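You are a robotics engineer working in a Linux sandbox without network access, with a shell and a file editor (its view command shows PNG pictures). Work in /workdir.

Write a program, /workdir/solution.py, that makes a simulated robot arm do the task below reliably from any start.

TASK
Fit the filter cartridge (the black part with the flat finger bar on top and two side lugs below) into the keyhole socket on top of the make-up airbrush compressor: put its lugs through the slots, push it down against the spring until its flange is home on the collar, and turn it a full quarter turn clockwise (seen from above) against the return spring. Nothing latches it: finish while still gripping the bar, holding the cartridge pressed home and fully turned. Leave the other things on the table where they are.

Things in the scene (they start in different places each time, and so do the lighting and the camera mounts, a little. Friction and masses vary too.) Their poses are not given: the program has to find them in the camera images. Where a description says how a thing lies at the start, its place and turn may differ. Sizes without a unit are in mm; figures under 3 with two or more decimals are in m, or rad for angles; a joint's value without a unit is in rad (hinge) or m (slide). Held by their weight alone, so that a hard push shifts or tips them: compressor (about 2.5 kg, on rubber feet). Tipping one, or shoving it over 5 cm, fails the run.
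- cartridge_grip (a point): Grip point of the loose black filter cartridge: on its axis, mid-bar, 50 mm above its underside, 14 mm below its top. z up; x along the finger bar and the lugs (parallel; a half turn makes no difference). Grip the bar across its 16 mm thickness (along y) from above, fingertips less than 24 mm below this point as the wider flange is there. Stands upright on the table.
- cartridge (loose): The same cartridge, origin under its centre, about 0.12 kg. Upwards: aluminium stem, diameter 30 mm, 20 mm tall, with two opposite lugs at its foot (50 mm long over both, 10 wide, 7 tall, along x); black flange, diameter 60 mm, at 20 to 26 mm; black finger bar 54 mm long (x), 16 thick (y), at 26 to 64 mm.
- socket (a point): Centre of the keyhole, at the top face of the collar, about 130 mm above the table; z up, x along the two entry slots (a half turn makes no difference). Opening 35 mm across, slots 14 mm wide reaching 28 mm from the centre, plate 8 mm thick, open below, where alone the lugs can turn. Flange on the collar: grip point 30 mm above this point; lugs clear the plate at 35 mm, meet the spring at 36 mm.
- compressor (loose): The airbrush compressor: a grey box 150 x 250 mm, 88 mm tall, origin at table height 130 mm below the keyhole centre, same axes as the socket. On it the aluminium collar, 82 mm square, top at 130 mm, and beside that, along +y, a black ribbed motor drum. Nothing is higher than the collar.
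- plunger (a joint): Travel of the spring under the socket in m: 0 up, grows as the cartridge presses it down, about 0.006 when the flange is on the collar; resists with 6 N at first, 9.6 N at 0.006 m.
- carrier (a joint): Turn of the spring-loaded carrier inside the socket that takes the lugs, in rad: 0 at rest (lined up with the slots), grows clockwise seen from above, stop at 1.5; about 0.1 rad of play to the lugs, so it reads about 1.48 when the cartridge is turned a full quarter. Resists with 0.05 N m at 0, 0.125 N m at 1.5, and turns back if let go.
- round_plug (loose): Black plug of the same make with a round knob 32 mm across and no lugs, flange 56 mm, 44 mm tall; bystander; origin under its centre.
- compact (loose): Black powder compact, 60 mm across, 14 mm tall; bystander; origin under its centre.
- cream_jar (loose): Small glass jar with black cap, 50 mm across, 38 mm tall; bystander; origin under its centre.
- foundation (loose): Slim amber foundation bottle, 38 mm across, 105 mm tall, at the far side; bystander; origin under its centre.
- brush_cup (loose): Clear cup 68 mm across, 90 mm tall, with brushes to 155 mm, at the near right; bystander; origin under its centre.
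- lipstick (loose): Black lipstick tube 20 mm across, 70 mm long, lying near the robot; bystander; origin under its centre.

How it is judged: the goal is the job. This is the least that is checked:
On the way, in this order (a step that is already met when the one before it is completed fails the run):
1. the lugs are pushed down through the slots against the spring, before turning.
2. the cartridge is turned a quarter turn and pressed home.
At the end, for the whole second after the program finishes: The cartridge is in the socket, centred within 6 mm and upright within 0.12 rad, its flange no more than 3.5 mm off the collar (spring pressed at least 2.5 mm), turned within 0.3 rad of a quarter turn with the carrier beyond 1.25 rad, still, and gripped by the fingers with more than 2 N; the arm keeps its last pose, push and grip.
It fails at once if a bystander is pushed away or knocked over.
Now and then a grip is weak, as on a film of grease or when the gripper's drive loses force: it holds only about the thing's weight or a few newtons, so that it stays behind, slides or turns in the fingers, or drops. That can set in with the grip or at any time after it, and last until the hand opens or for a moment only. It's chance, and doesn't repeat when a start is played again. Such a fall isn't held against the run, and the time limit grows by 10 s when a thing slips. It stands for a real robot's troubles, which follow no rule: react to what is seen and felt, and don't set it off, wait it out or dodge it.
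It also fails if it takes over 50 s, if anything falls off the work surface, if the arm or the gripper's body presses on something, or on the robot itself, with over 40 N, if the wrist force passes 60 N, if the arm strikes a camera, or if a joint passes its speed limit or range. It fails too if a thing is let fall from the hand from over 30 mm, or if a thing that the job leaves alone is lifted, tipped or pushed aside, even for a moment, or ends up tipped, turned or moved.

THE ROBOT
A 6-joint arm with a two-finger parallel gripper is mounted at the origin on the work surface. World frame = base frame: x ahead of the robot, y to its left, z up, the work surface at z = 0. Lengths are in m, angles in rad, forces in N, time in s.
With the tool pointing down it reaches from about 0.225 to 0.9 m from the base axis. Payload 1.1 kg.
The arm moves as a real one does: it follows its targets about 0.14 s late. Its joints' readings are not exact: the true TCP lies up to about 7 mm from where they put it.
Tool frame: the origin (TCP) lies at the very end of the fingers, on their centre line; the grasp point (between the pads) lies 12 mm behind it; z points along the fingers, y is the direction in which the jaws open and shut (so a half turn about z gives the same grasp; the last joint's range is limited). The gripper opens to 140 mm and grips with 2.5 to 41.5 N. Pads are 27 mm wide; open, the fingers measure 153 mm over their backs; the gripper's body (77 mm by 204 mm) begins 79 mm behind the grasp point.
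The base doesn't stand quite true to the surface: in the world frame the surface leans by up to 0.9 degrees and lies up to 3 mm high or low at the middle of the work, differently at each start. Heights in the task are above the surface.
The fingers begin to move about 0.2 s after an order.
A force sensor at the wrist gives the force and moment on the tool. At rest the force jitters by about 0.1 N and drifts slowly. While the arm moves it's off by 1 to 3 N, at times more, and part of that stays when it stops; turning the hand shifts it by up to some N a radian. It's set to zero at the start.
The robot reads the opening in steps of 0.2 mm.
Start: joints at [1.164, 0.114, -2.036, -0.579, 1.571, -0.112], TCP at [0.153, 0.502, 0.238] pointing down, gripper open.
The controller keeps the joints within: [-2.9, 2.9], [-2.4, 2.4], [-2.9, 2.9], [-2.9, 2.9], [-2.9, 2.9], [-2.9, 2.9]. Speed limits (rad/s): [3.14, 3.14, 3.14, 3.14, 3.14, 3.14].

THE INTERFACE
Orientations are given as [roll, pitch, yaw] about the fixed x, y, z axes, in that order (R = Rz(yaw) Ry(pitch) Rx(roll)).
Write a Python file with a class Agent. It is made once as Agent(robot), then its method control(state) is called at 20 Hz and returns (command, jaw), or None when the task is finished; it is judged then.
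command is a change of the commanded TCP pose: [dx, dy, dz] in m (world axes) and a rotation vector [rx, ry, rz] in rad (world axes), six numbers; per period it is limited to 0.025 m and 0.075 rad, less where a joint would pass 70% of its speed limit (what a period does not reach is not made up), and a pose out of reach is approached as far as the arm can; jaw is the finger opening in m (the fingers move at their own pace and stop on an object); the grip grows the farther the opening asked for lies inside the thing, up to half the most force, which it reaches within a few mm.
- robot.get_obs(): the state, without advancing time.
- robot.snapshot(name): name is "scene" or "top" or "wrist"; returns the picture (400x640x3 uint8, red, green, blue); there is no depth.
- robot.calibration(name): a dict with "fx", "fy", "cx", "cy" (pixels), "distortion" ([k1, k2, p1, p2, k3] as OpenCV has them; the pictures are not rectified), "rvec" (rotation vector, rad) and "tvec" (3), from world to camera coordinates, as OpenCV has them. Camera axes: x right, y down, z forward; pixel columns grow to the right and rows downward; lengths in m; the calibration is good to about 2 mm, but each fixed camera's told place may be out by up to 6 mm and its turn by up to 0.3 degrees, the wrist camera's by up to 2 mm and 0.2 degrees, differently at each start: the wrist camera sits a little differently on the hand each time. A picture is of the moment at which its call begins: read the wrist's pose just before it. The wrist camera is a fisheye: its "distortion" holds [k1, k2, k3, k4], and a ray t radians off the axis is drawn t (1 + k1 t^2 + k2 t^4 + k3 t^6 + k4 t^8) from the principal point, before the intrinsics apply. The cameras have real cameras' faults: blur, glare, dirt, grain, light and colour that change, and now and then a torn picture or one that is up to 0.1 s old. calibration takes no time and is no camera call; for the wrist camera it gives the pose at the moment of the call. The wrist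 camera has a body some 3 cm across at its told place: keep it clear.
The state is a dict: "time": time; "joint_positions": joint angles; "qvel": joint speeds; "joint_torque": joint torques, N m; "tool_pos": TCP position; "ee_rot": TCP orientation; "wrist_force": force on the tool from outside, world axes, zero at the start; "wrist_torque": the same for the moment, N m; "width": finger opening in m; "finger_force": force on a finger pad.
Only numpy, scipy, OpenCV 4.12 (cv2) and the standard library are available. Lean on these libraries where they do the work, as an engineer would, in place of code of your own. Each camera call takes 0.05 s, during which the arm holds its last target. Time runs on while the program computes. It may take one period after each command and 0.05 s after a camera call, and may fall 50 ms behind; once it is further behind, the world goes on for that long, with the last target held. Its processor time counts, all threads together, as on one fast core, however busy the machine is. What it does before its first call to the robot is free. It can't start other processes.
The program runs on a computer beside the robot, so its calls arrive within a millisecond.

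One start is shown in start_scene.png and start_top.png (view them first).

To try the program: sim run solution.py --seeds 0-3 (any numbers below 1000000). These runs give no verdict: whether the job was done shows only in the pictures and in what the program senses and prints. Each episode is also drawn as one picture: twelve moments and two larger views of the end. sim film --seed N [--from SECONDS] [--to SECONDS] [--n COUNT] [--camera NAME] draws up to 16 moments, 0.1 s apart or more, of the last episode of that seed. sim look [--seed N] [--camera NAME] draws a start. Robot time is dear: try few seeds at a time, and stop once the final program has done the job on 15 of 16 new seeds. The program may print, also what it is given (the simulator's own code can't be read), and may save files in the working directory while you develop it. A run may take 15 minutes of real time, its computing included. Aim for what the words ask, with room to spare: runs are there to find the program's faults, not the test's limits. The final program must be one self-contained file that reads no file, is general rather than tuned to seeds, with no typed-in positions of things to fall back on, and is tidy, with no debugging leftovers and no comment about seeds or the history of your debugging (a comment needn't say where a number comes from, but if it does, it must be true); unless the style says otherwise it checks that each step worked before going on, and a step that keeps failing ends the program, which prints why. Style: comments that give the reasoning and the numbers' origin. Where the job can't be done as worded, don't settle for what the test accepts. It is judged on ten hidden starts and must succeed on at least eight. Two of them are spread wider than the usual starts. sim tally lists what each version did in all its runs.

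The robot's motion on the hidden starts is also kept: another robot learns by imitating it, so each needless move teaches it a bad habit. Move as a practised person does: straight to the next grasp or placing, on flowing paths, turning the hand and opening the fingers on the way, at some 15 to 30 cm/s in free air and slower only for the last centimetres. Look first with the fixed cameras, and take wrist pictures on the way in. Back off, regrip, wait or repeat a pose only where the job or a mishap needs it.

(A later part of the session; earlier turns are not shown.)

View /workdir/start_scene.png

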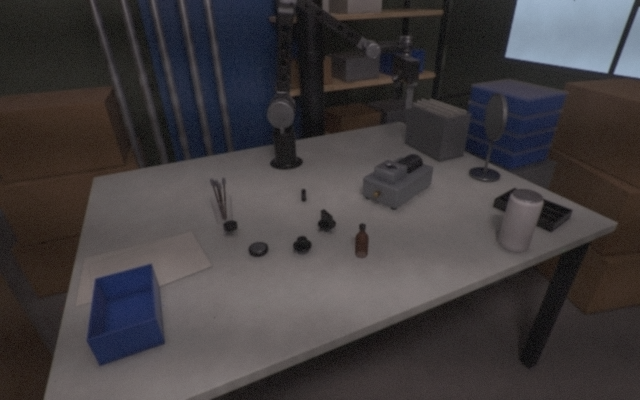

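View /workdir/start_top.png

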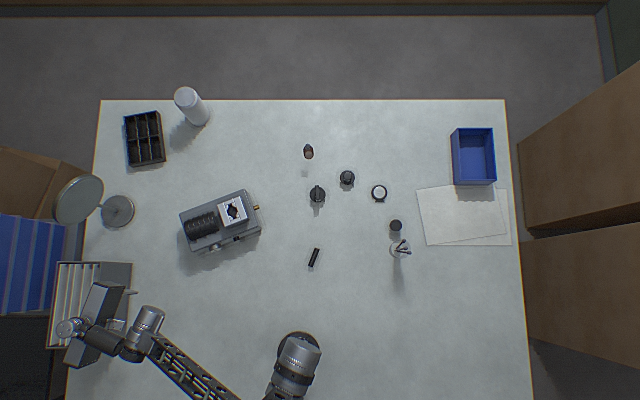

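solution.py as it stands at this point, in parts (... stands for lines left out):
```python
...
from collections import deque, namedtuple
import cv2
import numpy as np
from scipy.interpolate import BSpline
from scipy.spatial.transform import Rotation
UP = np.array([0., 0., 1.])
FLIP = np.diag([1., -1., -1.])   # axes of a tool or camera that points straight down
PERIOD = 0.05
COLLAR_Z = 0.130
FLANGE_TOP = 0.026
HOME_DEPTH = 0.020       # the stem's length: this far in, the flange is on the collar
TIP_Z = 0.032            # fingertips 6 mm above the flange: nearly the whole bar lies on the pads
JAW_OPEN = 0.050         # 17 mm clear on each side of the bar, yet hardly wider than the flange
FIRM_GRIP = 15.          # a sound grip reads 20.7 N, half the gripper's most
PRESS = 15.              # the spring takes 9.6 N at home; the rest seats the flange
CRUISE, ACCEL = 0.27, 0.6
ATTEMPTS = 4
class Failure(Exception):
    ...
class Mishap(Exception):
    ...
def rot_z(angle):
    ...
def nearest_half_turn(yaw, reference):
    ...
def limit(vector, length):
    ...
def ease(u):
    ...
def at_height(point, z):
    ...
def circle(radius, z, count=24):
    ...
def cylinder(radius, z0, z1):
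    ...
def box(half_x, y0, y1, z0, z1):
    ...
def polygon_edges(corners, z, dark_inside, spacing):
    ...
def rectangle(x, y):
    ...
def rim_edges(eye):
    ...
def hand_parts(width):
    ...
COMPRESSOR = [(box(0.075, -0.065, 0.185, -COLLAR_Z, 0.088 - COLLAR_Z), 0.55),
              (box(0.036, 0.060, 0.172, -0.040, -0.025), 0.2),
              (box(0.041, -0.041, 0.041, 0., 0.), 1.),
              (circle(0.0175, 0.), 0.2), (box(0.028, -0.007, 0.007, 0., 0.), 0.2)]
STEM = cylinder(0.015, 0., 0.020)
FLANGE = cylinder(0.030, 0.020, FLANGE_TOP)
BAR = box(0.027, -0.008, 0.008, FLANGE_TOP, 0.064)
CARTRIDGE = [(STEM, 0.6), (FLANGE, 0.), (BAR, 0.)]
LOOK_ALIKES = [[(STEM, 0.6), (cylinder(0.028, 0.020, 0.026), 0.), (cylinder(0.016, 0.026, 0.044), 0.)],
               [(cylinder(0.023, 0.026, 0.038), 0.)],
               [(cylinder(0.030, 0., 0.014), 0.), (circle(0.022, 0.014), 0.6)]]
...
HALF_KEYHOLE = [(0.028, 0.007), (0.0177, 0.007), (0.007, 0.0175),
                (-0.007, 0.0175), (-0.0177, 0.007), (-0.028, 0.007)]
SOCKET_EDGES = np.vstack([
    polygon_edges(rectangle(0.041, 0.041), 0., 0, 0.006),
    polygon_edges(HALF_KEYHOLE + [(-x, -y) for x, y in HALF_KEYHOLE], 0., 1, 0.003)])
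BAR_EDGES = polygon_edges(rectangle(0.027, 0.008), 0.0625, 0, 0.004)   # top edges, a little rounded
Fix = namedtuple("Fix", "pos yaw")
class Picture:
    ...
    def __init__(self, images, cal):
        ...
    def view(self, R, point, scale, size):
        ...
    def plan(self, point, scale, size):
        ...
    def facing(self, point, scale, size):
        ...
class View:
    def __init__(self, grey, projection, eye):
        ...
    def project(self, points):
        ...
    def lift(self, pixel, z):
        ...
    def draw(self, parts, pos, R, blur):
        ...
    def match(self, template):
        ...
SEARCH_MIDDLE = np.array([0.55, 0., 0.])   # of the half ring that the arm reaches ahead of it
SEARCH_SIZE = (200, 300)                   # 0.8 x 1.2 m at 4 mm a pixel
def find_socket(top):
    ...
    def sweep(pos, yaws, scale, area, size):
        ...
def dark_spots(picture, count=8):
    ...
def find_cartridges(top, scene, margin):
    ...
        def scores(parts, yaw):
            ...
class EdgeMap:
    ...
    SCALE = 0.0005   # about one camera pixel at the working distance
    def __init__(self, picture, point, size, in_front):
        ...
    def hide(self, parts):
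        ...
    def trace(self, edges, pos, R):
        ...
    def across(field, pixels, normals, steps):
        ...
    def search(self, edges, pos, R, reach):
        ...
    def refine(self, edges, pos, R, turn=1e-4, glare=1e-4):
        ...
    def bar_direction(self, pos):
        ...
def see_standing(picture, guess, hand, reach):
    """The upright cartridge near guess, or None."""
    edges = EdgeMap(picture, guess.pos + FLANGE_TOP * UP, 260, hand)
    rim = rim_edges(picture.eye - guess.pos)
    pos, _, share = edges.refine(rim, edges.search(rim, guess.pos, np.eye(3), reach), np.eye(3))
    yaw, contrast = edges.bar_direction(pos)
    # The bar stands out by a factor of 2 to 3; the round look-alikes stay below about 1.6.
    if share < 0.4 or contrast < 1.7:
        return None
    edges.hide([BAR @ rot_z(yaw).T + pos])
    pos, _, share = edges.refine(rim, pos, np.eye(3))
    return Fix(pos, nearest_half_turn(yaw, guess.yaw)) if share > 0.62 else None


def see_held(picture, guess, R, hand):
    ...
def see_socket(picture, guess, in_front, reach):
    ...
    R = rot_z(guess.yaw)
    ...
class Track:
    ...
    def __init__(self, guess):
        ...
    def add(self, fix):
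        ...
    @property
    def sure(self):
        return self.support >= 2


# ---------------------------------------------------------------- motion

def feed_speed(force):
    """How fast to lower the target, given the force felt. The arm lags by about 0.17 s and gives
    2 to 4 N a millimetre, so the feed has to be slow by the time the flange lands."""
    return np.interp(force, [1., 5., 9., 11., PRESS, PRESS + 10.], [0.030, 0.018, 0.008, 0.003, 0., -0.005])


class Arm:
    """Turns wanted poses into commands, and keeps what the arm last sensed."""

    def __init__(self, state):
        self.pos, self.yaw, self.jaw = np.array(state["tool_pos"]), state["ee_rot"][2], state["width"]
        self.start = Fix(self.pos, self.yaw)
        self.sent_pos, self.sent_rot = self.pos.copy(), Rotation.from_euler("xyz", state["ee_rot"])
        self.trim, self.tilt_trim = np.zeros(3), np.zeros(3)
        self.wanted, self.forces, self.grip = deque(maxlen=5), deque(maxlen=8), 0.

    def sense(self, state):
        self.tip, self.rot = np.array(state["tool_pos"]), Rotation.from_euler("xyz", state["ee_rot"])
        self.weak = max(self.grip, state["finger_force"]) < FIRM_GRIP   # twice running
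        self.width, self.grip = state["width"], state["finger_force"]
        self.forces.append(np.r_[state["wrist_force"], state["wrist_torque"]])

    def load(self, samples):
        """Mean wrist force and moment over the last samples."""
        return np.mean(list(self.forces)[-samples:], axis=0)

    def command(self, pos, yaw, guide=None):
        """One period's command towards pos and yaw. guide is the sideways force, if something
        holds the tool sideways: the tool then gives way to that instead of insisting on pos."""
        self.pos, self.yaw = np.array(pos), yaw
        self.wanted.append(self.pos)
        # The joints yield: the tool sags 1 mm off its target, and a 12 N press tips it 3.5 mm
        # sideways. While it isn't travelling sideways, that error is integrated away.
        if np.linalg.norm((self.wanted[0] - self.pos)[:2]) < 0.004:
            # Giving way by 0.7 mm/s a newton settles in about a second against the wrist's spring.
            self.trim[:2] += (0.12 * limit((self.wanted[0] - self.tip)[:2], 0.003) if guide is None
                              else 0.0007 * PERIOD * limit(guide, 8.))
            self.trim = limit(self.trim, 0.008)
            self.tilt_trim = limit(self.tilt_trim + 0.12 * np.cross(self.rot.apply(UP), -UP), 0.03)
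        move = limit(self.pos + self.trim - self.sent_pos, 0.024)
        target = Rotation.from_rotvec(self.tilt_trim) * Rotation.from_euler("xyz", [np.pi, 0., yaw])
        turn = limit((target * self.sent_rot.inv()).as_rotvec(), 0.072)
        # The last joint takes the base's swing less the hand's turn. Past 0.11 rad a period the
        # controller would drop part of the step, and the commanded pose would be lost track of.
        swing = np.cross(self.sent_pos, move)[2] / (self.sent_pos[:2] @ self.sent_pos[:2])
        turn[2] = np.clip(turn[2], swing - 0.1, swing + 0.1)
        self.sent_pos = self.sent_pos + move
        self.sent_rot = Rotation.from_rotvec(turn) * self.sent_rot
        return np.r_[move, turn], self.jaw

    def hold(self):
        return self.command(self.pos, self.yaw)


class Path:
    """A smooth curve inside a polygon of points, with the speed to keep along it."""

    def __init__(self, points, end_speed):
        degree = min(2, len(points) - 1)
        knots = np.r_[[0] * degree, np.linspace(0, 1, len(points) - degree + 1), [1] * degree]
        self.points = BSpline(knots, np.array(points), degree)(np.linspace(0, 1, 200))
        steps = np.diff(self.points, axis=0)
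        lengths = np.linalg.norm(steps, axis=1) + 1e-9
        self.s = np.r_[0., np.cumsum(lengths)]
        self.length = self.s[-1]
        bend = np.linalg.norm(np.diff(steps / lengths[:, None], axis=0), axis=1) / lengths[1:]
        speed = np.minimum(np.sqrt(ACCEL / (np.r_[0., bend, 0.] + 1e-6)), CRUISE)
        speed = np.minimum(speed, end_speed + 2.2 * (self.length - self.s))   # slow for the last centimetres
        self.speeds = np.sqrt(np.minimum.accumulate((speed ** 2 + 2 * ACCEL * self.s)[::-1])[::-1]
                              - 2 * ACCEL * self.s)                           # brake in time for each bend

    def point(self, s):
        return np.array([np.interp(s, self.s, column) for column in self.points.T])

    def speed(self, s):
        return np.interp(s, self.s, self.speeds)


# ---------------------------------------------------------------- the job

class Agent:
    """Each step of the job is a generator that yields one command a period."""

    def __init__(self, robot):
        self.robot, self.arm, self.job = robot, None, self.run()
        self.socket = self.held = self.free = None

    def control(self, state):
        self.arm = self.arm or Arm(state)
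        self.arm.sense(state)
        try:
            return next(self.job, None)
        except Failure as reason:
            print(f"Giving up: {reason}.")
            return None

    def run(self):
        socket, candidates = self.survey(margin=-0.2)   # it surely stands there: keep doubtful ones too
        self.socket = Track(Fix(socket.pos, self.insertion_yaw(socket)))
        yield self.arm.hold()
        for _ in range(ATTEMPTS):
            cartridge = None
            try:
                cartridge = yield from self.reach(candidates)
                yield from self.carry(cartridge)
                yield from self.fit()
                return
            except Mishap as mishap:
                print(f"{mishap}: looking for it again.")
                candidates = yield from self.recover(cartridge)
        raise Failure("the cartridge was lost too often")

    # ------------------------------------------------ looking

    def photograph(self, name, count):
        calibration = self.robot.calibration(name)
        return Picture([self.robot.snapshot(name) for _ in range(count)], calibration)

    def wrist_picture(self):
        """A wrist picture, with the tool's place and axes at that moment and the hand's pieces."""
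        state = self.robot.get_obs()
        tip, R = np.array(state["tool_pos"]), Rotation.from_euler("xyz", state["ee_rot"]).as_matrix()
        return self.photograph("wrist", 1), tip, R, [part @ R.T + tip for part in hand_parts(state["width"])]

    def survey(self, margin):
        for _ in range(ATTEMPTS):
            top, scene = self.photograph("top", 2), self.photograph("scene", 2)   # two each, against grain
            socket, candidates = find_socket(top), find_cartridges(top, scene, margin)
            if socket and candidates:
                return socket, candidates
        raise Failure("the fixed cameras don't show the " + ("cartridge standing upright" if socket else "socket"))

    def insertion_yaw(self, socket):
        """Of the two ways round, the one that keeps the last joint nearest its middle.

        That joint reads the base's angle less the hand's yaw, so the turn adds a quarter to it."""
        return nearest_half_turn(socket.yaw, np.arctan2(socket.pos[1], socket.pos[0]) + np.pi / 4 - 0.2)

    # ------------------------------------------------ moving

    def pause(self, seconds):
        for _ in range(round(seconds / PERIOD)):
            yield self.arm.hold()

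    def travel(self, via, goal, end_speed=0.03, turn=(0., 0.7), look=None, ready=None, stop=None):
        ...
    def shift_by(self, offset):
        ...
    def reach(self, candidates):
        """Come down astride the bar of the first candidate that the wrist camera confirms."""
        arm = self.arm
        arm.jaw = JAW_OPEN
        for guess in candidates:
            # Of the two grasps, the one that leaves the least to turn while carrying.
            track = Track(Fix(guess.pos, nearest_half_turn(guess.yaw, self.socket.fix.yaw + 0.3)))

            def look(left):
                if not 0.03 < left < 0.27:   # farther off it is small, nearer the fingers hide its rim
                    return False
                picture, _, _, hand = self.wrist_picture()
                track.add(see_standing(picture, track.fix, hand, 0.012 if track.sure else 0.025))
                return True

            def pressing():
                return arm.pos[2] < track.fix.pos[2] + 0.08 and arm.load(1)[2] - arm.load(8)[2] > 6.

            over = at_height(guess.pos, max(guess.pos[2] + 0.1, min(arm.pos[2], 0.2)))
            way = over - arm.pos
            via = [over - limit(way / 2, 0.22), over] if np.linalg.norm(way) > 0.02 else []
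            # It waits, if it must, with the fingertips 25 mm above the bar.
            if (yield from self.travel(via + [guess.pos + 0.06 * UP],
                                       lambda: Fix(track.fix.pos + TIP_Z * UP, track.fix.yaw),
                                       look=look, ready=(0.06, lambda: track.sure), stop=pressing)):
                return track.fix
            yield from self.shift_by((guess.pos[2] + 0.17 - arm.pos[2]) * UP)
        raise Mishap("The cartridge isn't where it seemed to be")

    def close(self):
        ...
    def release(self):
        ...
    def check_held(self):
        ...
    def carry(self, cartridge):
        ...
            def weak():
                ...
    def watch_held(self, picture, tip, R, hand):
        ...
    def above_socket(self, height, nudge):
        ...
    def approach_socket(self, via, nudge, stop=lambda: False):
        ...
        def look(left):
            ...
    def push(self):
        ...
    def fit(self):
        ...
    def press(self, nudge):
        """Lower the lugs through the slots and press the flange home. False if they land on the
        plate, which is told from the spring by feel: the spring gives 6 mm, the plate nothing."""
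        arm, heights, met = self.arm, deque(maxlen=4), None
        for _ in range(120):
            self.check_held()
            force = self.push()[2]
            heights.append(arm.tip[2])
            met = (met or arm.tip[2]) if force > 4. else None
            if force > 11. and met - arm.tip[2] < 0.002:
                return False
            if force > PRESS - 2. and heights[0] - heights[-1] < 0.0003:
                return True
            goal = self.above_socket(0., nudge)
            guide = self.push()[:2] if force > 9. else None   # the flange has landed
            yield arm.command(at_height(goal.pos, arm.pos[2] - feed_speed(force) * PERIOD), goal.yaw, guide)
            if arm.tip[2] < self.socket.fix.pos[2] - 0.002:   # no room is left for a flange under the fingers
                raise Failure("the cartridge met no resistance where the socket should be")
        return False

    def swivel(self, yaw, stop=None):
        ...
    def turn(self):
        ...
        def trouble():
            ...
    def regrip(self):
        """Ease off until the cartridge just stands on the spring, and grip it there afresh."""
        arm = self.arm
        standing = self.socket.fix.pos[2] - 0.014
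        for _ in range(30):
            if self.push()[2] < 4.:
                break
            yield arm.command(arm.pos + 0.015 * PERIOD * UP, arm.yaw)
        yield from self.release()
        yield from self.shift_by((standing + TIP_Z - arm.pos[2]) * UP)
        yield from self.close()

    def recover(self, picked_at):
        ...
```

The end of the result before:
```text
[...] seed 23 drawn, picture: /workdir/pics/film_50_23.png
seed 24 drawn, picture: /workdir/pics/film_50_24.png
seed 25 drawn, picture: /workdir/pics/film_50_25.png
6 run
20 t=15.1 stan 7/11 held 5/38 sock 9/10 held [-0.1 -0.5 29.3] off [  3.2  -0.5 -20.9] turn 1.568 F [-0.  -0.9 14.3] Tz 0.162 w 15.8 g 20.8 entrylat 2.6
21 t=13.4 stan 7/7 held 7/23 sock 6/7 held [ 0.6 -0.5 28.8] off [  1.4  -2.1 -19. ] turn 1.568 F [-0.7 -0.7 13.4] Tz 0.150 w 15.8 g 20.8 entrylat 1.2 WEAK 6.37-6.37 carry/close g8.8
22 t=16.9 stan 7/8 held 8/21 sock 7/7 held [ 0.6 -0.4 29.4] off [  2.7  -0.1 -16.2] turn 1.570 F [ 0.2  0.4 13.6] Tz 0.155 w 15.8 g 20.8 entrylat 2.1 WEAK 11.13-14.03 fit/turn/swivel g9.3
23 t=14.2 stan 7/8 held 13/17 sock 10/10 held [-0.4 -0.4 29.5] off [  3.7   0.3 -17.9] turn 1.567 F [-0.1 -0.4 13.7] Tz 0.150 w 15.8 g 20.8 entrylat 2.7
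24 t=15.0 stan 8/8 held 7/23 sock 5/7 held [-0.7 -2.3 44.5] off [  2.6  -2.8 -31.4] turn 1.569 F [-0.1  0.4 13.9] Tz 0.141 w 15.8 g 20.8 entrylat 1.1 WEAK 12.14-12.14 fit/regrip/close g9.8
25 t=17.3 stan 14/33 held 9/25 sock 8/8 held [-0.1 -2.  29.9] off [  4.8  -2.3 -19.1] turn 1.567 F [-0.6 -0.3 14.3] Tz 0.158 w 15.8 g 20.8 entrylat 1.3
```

```bash
cd /workdir; python3 - <<'E'
s=open('solution.py').read()
def rep(a,b):
    global s
    assert s.count(a)==1,(s.count(a),a); s=s.replace(a,b)
a=s.index('    def insertion_yaw'); b=s.index('    # ------------------------------------------------ moving')
s=s[:a]+s[b:]
rep("self.socket = Track(Fix(socket.pos, self.insertion_yaw(socket)))","""# Of the two ways round, the one that starts the last joint at 1.2 rad or less: the quarter
        # turn adds 1.57, and its limit is 2.9.
        self.socket = Track(Fix(socket.pos, nearest_half_turn(socket.yaw, neutral_yaw(socket.pos) + 0.38)))""")
rep('''def feed_speed(force):''','''def neutral_yaw(pos):
    """The hand's yaw over pos that has the last joint at zero; that joint reads this less the yaw.
    The tool runs 58 mm to the side of the arm's plane (from the start pose and its joint angles)."""
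    return np.arctan2(pos[1], pos[0]) - np.arcsin(0.058 / np.hypot(pos[0], pos[1]))


def feed_speed(force):''')
rep('''            # Of the two grasps, the one that leaves the least to turn while carrying.
            track = Track(Fix(guess.pos, nearest_half_turn(guess.yaw, self.socket.fix.yaw + 0.3)))
''','''            # Of the two grasps, the one that leaves less to turn while carrying (leaning a little
            # towards the hand's present yaw), as long as the last joint stays within 2.6 rad.
            wish = 0.8 * self.socket.fix.yaw + 0.2 * arm.yaw
            wish = np.clip(wish, neutral_yaw(guess.pos) - 1., neutral_yaw(guess.pos) + 1.)
            track = Track(Fix(guess.pos, nearest_half_turn(guess.yaw, wish)))
''')
rep("self.socket.fix.pos[2] - 0.002:   # no room is left for a flange under the fingers","self.socket.fix.pos[2] - 0.010:   # the fingertips are below the collar's top")
rep("the round look-alikes stay below about 1.6.","the plug's knob reaches about 1.6.")
rep('''        yield from self.shift_by((standing + TIP_Z - arm.pos[2]) * UP)
        yield from self.close()
''','''        yield from self.shift_by((standing + TIP_Z - arm.pos[2]) * UP)
        yield from self.close()
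        self.held = Track(Fix(at_height(self.held.fix.pos, TIP_Z), 0.))
''')
open('solution.py','w').write(s)
E
sed -n '/^# -* motion/,$p' solution.py; awk 'length>120' solution.py
```

```text
# ---------------------------------------------------------------- motion

def neutral_yaw(pos):
    """The hand's yaw over pos that has the last joint at zero; that joint reads this less the yaw.
    The tool runs 58 mm to the side of the arm's plane (from the start pose and its joint angles)."""
    return np.arctan2(pos[1], pos[0]) - np.arcsin(0.058 / np.hypot(pos[0], pos[1]))


def feed_speed(force):
    """How fast to lower the target, given the force felt. The arm lags by about 0.17 s and gives
    2 to 4 N a millimetre, so the feed has to be slow by the time the flange lands."""
    return np.interp(force, [1., 5., 9., 11., PRESS, PRESS + 10.], [0.030, 0.018, 0.008, 0.003, 0., -0.005])


class Arm:
    """Turns wanted poses into commands, and keeps what the arm last sensed."""

    def __init__(self, state):
        self.pos, self.yaw, self.jaw = np.array(state["tool_pos"]), state["ee_rot"][2], state["width"]
        self.start = Fix(self.pos, self.yaw)
        self.sent_pos, self.sent_rot = self.pos.copy(), Rotation.from_euler("xyz", state["ee_rot"])
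        self.trim, self.tilt_trim = np.zeros(3), np.zeros(3)
        self.wanted, self.forces, self.grip = deque(maxlen=5), deque(maxlen=8), 0.

    def sense(self, state):
        self.tip, self.rot = np.array(state["tool_pos"]), Rotation.from_euler("xyz", state["ee_rot"])
        self.weak = max(self.grip, state["finger_force"]) < FIRM_GRIP   # twice running
        self.width, self.grip = state["width"], state["finger_force"]
        self.forces.append(np.r_[state["wrist_force"], state["wrist_torque"]])

    def load(self, samples):
        """Mean wrist force and moment over the last samples."""
        return np.mean(list(self.forces)[-samples:], axis=0)

    def command(self, pos, yaw, guide=None):
        """One period's command towards pos and yaw. guide is the sideways force, if something
        holds the tool sideways: the tool then gives way to that instead of insisting on pos."""
        self.pos, self.yaw = np.array(pos), yaw
        self.wanted.append(self.pos)
        # The joints yield: the tool sags 1 mm off its target, and a 12 N press tips it 3.5 mm
        # sideways. While it isn't travelling sideways, that error is integrated away.
        if np.linalg.norm((self.wanted[0] - self.pos)[:2]) < 0.004:
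            # Giving way by 0.7 mm/s a newton settles in about a second against the wrist's spring.
            self.trim[:2] += (0.12 * limit((self.wanted[0] - self.tip)[:2], 0.003) if guide is None
                              else 0.0007 * PERIOD * limit(guide, 8.))
            self.trim = limit(self.trim, 0.008)
            self.tilt_trim = limit(self.tilt_trim + 0.12 * np.cross(self.rot.apply(UP), -UP), 0.03)
        move = limit(self.pos + self.trim - self.sent_pos, 0.024)
        target = Rotation.from_rotvec(self.tilt_trim) * Rotation.from_euler("xyz", [np.pi, 0., yaw])
        turn = limit((target * self.sent_rot.inv()).as_rotvec(), 0.072)
        # The last joint takes the base's swing less the hand's turn. Past 0.11 rad a period the
        # controller would drop part of the step, and the commanded pose would be lost track of.
        swing = np.cross(self.sent_pos, move)[2] / (self.sent_pos[:2] @ self.sent_pos[:2])
        turn[2] = np.clip(turn[2], swing - 0.1, swing + 0.1)
        self.sent_pos = self.sent_pos + move
        self.sent_rot = Rotation.from_rotvec(turn) * self.sent_rot
        return np.r_[move, turn], self.jaw

    def hold(self):
        return self.command(self.pos, self.yaw)


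class Path:
    """A smooth curve inside a polygon of points, with the speed to keep along it."""

    def __init__(self, points, end_speed):
        degree = min(2, len(points) - 1)
        knots = np.r_[[0] * degree, np.linspace(0, 1, len(points) - degree + 1), [1] * degree]
        self.points = BSpline(knots, np.array(points), degree)(np.linspace(0, 1, 200))
        steps = np.diff(self.points, axis=0)
        lengths = np.linalg.norm(steps, axis=1) + 1e-9
        self.s = np.r_[0., np.cumsum(lengths)]
        self.length = self.s[-1]
        bend = np.linalg.norm(np.diff(steps / lengths[:, None], axis=0), axis=1) / lengths[1:]
        speed = np.minimum(np.sqrt(ACCEL / (np.r_[0., bend, 0.] + 1e-6)), CRUISE)
        speed = np.minimum(speed, end_speed + 2.2 * (self.length - self.s))   # slow for the last centimetres
        self.speeds = np.sqrt(np.minimum.accumulate((speed ** 2 + 2 * ACCEL * self.s)[::-1])[::-1]
                              - 2 * ACCEL * self.s)                           # brake in time for each bend

    def point(self, s):
        return np.array([np.interp(s, self.s, column) for column in self.points.T])

    def speed(self, s):
        return np.interp(s, self.s, self.speeds)


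# ---------------------------------------------------------------- the job

class Agent:
    """Each step of the job is a generator that yields one command a period."""

    def __init__(self, robot):
        self.robot, self.arm, self.job = robot, None, self.run()
        self.socket = self.held = self.free = None

    def control(self, state):
        self.arm = self.arm or Arm(state)
        self.arm.sense(state)
        try:
            return next(self.job, None)
        except Failure as reason:
            print(f"Giving up: {reason}.")
            return None

    def run(self):
        socket, candidates = self.survey(margin=-0.2)   # it surely stands there: keep doubtful ones too
        # Of the two ways round, the one that starts the last joint at 1.2 rad or less: the quarter
        # turn adds 1.57, and its limit is 2.9.
        self.socket = Track(Fix(socket.pos, nearest_half_turn(socket.yaw, neutral_yaw(socket.pos) + 0.38)))
        yield self.arm.hold()
        for _ in range(ATTEMPTS):
            cartridge = None
            try:
                cartridge = yield from self.reach(candidates)
                yield from self.carry(cartridge)
                yield from self.fit()
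                return
            except Mishap as mishap:
                print(f"{mishap}: looking for it again.")
                candidates = yield from self.recover(cartridge)
        raise Failure("the cartridge was lost too often")

    # ------------------------------------------------ looking

    def photograph(self, name, count):
        calibration = self.robot.calibration(name)
        return Picture([self.robot.snapshot(name) for _ in range(count)], calibration)

    def wrist_picture(self):
        """A wrist picture, with the tool's place and axes at that moment and the hand's pieces."""
        state = self.robot.get_obs()
        tip, R = np.array(state["tool_pos"]), Rotation.from_euler("xyz", state["ee_rot"]).as_matrix()
        return self.photograph("wrist", 1), tip, R, [part @ R.T + tip for part in hand_parts(state["width"])]

    def survey(self, margin):
        for _ in range(ATTEMPTS):
            top, scene = self.photograph("top", 2), self.photograph("scene", 2)   # two each, against grain
            socket, candidates = find_socket(top), find_cartridges(top, scene, margin)
            if socket and candidates:
                return socket, candidates
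        raise Failure("the fixed cameras don't show the " + ("cartridge standing upright" if socket else "socket"))

    # ------------------------------------------------ moving

    def pause(self, seconds):
        for _ in range(round(seconds / PERIOD)):
            yield self.arm.hold()

    def travel(self, via, goal, end_speed=0.03, turn=(0., 0.7), look=None, ready=None, stop=None):
        """Flow past the via points to goal(), a Fix that may improve on the way.

        The hand turns between the two shares of the way given by turn. Every other period
        look(distance left) may take a picture, and says if it did. ready is (distance, test): the arm comes no nearer than
        that distance until the test passes. Returns False if it never does, or if stop() says so."""
        arm, planned = self.arm, goal()
        path, first_yaw = Path([arm.pos, *via, planned.pos], end_speed), arm.yaw
        # A long turn sets the pace: at most 1.2 rad/s, and easing peaks at 1.5 times its mean.
        turn_pace = 0.8 * (turn[1] - turn[0]) * path.length / (abs(planned.yaw - first_yaw) + 1e-6)
        s, speed, waited, shift, tick, looking = 0., 0., 0., np.zeros(4), 0, False
        before = self.robot.get_obs()["time"] - PERIOD
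        while s < path.length:
            if stop and stop():
                return False
            tick += 1
            if look and tick % 2 == 0:
                looking = look(path.length - s)
            now = self.robot.get_obs()["time"]
            dt, before = min(now - before, 2 * PERIOD), now
            speed = min(speed + ACCEL * dt, path.speed(s), turn_pace if s < turn[1] * path.length else CRUISE)
            latest = goal()
            behind = np.r_[latest.pos - planned.pos, latest.yaw - planned.yaw] - shift
            shift += np.r_[limit(0.4 * behind[:3], 0.004), np.clip(0.4 * behind[3], -0.05, 0.05)]
            if ready and ready[1]() and np.linalg.norm(behind[:2]) < 0.004 and abs(behind[3]) < 0.15:
                ready = None
            if ready:
                room = max(path.length - ready[0] - s, 0.)
                speed = min(speed, np.sqrt(2 * ACCEL * room), room / dt)
                waited += dt * (room < 0.005)
                if waited > 1.5:
                    return False
            s = min(s + speed * dt, path.length)
            # The target stands still during a picture; running half a period ahead evens that out.
            aim = s + 0.5 * speed * PERIOD * (looking and tick % 2)
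            turned = ease((aim / path.length - turn[0]) / (turn[1] - turn[0]))
            yield arm.command(path.point(aim) + shift[:3], first_yaw + turned * (planned.yaw - first_yaw) + shift[3])
        return True

    def shift_by(self, offset):
        goal = Fix(self.arm.pos + offset, self.arm.yaw)
        yield from self.travel([], lambda: goal, end_speed=0.05)

    # ------------------------------------------------ picking up

    def reach(self, candidates):
        """Come down astride the bar of the first candidate that the wrist camera confirms."""
        arm = self.arm
        arm.jaw = JAW_OPEN
        for guess in candidates:
            # Of the two grasps, the one that leaves less to turn while carrying (leaning a little
            # towards the hand's present yaw), as long as the last joint stays within 2.6 rad.
            wish = 0.8 * self.socket.fix.yaw + 0.2 * arm.yaw
            wish = np.clip(wish, neutral_yaw(guess.pos) - 1., neutral_yaw(guess.pos) + 1.)
            track = Track(Fix(guess.pos, nearest_half_turn(guess.yaw, wish)))

            def look(left):
                if not 0.03 < left < 0.27:   # farther off it is small, nearer the fingers hide its rim
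                    return False
                picture, _, _, hand = self.wrist_picture()
                track.add(see_standing(picture, track.fix, hand, 0.012 if track.sure else 0.025))
                return True

            def pressing():
                return arm.pos[2] < track.fix.pos[2] + 0.08 and arm.load(1)[2] - arm.load(8)[2] > 6.

            over = at_height(guess.pos, max(guess.pos[2] + 0.1, min(arm.pos[2], 0.2)))
            way = over - arm.pos
            via = [over - limit(way / 2, 0.22), over] if np.linalg.norm(way) > 0.02 else []
            # It waits, if it must, with the fingertips 25 mm above the bar.
            if (yield from self.travel(via + [guess.pos + 0.06 * UP],
                                       lambda: Fix(track.fix.pos + TIP_Z * UP, track.fix.yaw),
                                       look=look, ready=(0.06, lambda: track.sure), stop=pressing)):
                return track.fix
            yield from self.shift_by((guess.pos[2] + 0.17 - arm.pos[2]) * UP)
        raise Mishap("The cartridge isn't where it seemed to be")

    def close(self):
        """Shut the fingers on the bar; if the grip feels weak, open them and grip afresh."""
        arm = self.arm
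        for _ in range(ATTEMPTS):
            arm.jaw, firm, free = 0., 0, arm.load(3)[2]
            for _ in range(18):   # the fingers start after 0.2 s and need another 0.2 s
                # Glare can make the flange seem a few mm too low: if the fingertips touch it, ease up.
                touching = arm.width > 0.03 and arm.load(1)[2] - free > 3.
                yield arm.command(at_height(arm.pos, arm.tip[2] + 0.003) if touching else arm.pos, arm.yaw)
                firm = firm + 1 if arm.grip > FIRM_GRIP else 0
                if firm == 2:
                    break
            if not 0.012 < arm.width < 0.020:
                raise Mishap("The fingers didn't close on the bar")
            if firm == 2:
                return
            yield from self.release()
        raise Failure("the grip stays weak")

    def release(self):
        self.arm.jaw = JAW_OPEN
        for _ in range(15):
            yield self.arm.hold()
            if self.arm.width > 0.028:
                return

    def check_held(self):
        if self.arm.width < 0.012:
            raise Mishap("The cartridge slipped out")

    # ------------------------------------------------ carrying

    def carry(self, cartridge):
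        """Grip the bar and arch over to the socket. A grip that weakens before the cartridge is
        well off the table is made afresh; later, the best that can be done is to carry on."""
        arm = self.arm
        crest = self.socket.fix.pos[2] + TIP_Z + 0.075   # the underside clears collar and brushes
        for _ in range(ATTEMPTS):
            yield from self.close()
            grasp = Fix(arm.pos, arm.yaw)
            along, _, below = arm.rot.inv().apply(cartridge.pos - arm.tip)
            self.held = Track(Fix(np.array([along, 0., below]), 0.))   # its underside, in tool axes

            def weak():
                return arm.grip < FIRM_GRIP and arm.tip[2] < grasp.pos[2] + 0.015

            via = [at_height(arm.pos, crest), at_height(self.socket.fix.pos, crest)]
            if (yield from self.approach_socket(via, np.zeros(2), weak)):
                return
            print("The grip weakened: setting the cartridge down to grip it afresh.")
            arm.jaw = JAW_OPEN
            yield arm.command(arm.tip, arm.yaw)
            yield from self.travel([], lambda: grasp)
            yield from self.release()
        raise Failure("the grip stays weak")

    def watch_held(self, picture, tip, R, hand):
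        """Update the cartridge's place in the hand, allowing that it may have slid down the pads."""
        for slide in (0., 0.010, 0.020):
            pos = see_held(picture, tip + R @ (self.held.fix.pos + slide * UP), R @ FLIP, hand)
            if pos is not None:
                seen = Fix(R.T @ (pos - tip), 0.)
                if seen.pos[2] > self.held.fix.pos[2] + 0.005:
                    self.held = Track(seen)
                self.held.add(seen)
                return

    def above_socket(self, height, nudge):
        """The tool's pose that has the cartridge's underside this far above the keyhole."""
        socket = self.socket.fix
        R = rot_z(socket.yaw)
        return Fix(socket.pos + R @ np.r_[nudge, height] - R @ FLIP @ self.held.fix.pos, socket.yaw)

    def approach_socket(self, via, nudge, stop=lambda: False):
        """Bring the lugs to 8 mm above the slots, measuring on the way first the cartridge in the
        hand, against the plain table, and then the socket. False if stop() broke it off."""
        self.socket = socket = Track(self.socket.fix)

        def look(left):
            # In the last 10 mm the flange hides the slot, and the collar's edges alone can mislead.
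            near = 0.010 < left < 0.19
            if not near and (self.held.support >= 3 or left < 0.19):
                return False
            picture, tip, R, hand = self.wrist_picture()
            self.watch_held(picture, tip, R, hand)
            if near:
                cartridge = [(part * [1.08, 1.08, 1] @ FLIP + self.held.fix.pos) @ R.T + tip for part in (FLANGE, BAR)]
                socket.add(see_socket(picture, socket.fix, hand + cartridge, 0.010 if socket.sure else 0.025))
            return True

        arrived = yield from self.travel(
            via + [self.above_socket(0.025, nudge).pos], lambda: self.above_socket(0.008, nudge), turn=(0.15, 0.7),
            look=look, ready=(0.02, lambda: socket.sure), stop=lambda: self.check_held() or stop())
        if stop():
            return False
        if not arrived:
            print("The wrist camera is unsure of the socket: going on by feel.")
        return True

    # ------------------------------------------------ fitting

    def push(self):
        """Force and moment from the socket: the wrist's readings less those in free air."""
        return self.arm.load(2) - self.free

    def fit(self):
        arm = self.arm
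        # If the lugs land on the plate: look again, then try round about by most of the play.
        nudges = [np.array(n) for n in ((0., 0.), (0.002, 0.), (-0.002, 0.), (0., 0.002), (0., -0.002))]
        nudge, regrips = np.zeros(2), 0
        self.free = arm.load(4)
        while True:
            if not (yield from self.press(nudge)):
                if not nudges:
                    raise Failure("the lugs won't go through the slots")
                print("The cartridge landed on the collar: lifting it to look again.")
                nudge = nudges.pop(0)
                yield arm.command(at_height(arm.pos, arm.tip[2]), arm.yaw)
                yield from self.shift_by(0.055 * UP)
                yield from self.approach_socket([], nudge)
                continue
            # A hand that stands 10 mm too high has let the bar slide down the pads.
            slid = arm.tip[2] - self.socket.fix.pos[2] > TIP_Z - HOME_DEPTH + 0.010
            if not (arm.weak or slid) and (yield from self.turn()):
                return
            if regrips == ATTEMPTS:
                raise Failure("the cartridge can't be held turned and pressed home")
            print("The cartridge isn't firmly held: gripping it afresh in the socket.")
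            regrips += 1
            yield from self.regrip()

    def press(self, nudge):
        """Lower the lugs through the slots and press the flange home. False if they land on the
        plate, which is told from the spring by feel: the spring gives 6 mm, the plate nothing."""
        arm, heights, met = self.arm, deque(maxlen=4), None
        for _ in range(120):
            self.check_held()
            force = self.push()[2]
            heights.append(arm.tip[2])
            met = (met or arm.tip[2]) if force > 4. else None
            if force > 11. and met - arm.tip[2] < 0.002:
                return False
            if force > PRESS - 2. and heights[0] - heights[-1] < 0.0003:
                return True
            goal = self.above_socket(0., nudge)
            guide = self.push()[:2] if force > 9. else None   # the flange has landed
            yield arm.command(at_height(goal.pos, arm.pos[2] - feed_speed(force) * PERIOD), goal.yaw, guide)
            if arm.tip[2] < self.socket.fix.pos[2] - 0.010:   # the fingertips are below the collar's top
                raise Failure("the cartridge met no resistance where the socket should be")
        return False

    def swivel(self, yaw, stop=None):
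        """Turn about the cartridge's own axis, keeping up the press. The jaws centre the bar, so
        that axis is off the tool's only along the bar."""
        arm, first, home = self.arm, self.arm.yaw, self.arm.tip[2]
        offset = np.array([self.held.fix.pos[0], 0., 0.])
        axis = arm.pos + rot_z(first) @ offset
        count = int(np.ceil(abs(yaw - first) * 1.5 / 0.068)) + 1   # peaks just under the rate limit
        for i in range(1, count + 7):                              # and 0.3 s for the arm to catch up
            self.check_held()
            if stop and stop():
                return False
            # Turning shifts the force reading by some newtons, so a high one is given 5 N of
            # grace, and the press also grows whenever the spring is felt to lift the hand.
            force = self.push()[2]
            feed = feed_speed(min(force, max(PRESS, force - 5.))) + 0.003 * (arm.tip[2] > home + 0.0005)
            angle = first + ease(i / count) * (yaw - first)
            # Held rigidly off centre, one lug alone would drive the carrier, early onto its stop.
            yield arm.command(at_height(axis - rot_z(angle) @ offset, arm.pos[2] - feed * PERIOD), angle,
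                              guide=self.push()[:2])
        return True

    def turn(self):
        """The quarter turn, clockwise from above. If it doesn't come off, turn back to the slots."""
        arm = self.arm
        slots, home = self.socket.fix.yaw, arm.tip[2]

        def trouble():
            # Four times the spring's moment is a jam; a bar that twists in the jaws prises them apart.
            return self.push()[5] > 0.5 or arm.weak or arm.width > 0.018

        if (yield from self.swivel(slots - np.pi / 2, trouble)):
            # The return spring pushes back with 0.125 N m only if the lugs took the carrier along.
            force, moment = self.push()[[2, 5]]
            if moment > 0.06 and force > 8. and arm.tip[2] < home + 0.0015:
                return True
        yield from self.swivel(slots)
        return False

    def regrip(self):
        """Ease off until the cartridge just stands on the spring, and grip it there afresh."""
        arm = self.arm
        standing = self.socket.fix.pos[2] - 0.014
        for _ in range(30):
            if self.push()[2] < 4.:
                break
            yield arm.command(arm.pos + 0.015 * PERIOD * UP, arm.yaw)
        yield from self.release()
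        yield from self.shift_by((standing + TIP_Z - arm.pos[2]) * UP)
        yield from self.close()
        self.held = Track(Fix(at_height(self.held.fix.pos, TIP_Z), 0.))

    def recover(self, picked_at):
        """Open the hand and return the places where the cartridge may stand now."""
        arm = self.arm
        arm.jaw = JAW_OPEN
        if picked_at and np.linalg.norm(arm.pos - picked_at.pos) < 0.13:
            yield from self.shift_by((picked_at.pos[2] + 0.13 - arm.pos[2]) * UP)
            return [picked_at]   # it stayed behind, or fell only a little way
        yield from self.shift_by((0.3 - arm.pos[2]) * UP)
        yield from self.pause(0.4)   # for it to come to rest
        for _ in range(2):
            picture, _, _, hand = self.wrist_picture()
            places = dark_spots(picture) + [self.socket.fix.pos - 0.010 * UP]
            found = [see_standing(picture, Fix(pos, 0.), hand, 0.025) for pos in places]
            if any(found):
                return [fix for fix in found if fix]
            yield arm.hold()
        # It is out of the hand's sight: swing back to the start, clear of the top camera's view.
        aside = Fix(at_height(arm.start.pos, arm.pos[2]), arm.start.yaw)
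        yield from self.travel([], lambda: aside, end_speed=0.1)
        return self.survey(margin=0.)[1]
        look(distance left) may take a picture, and says if it did. ready is (distance, test): the arm comes no nearer than
```

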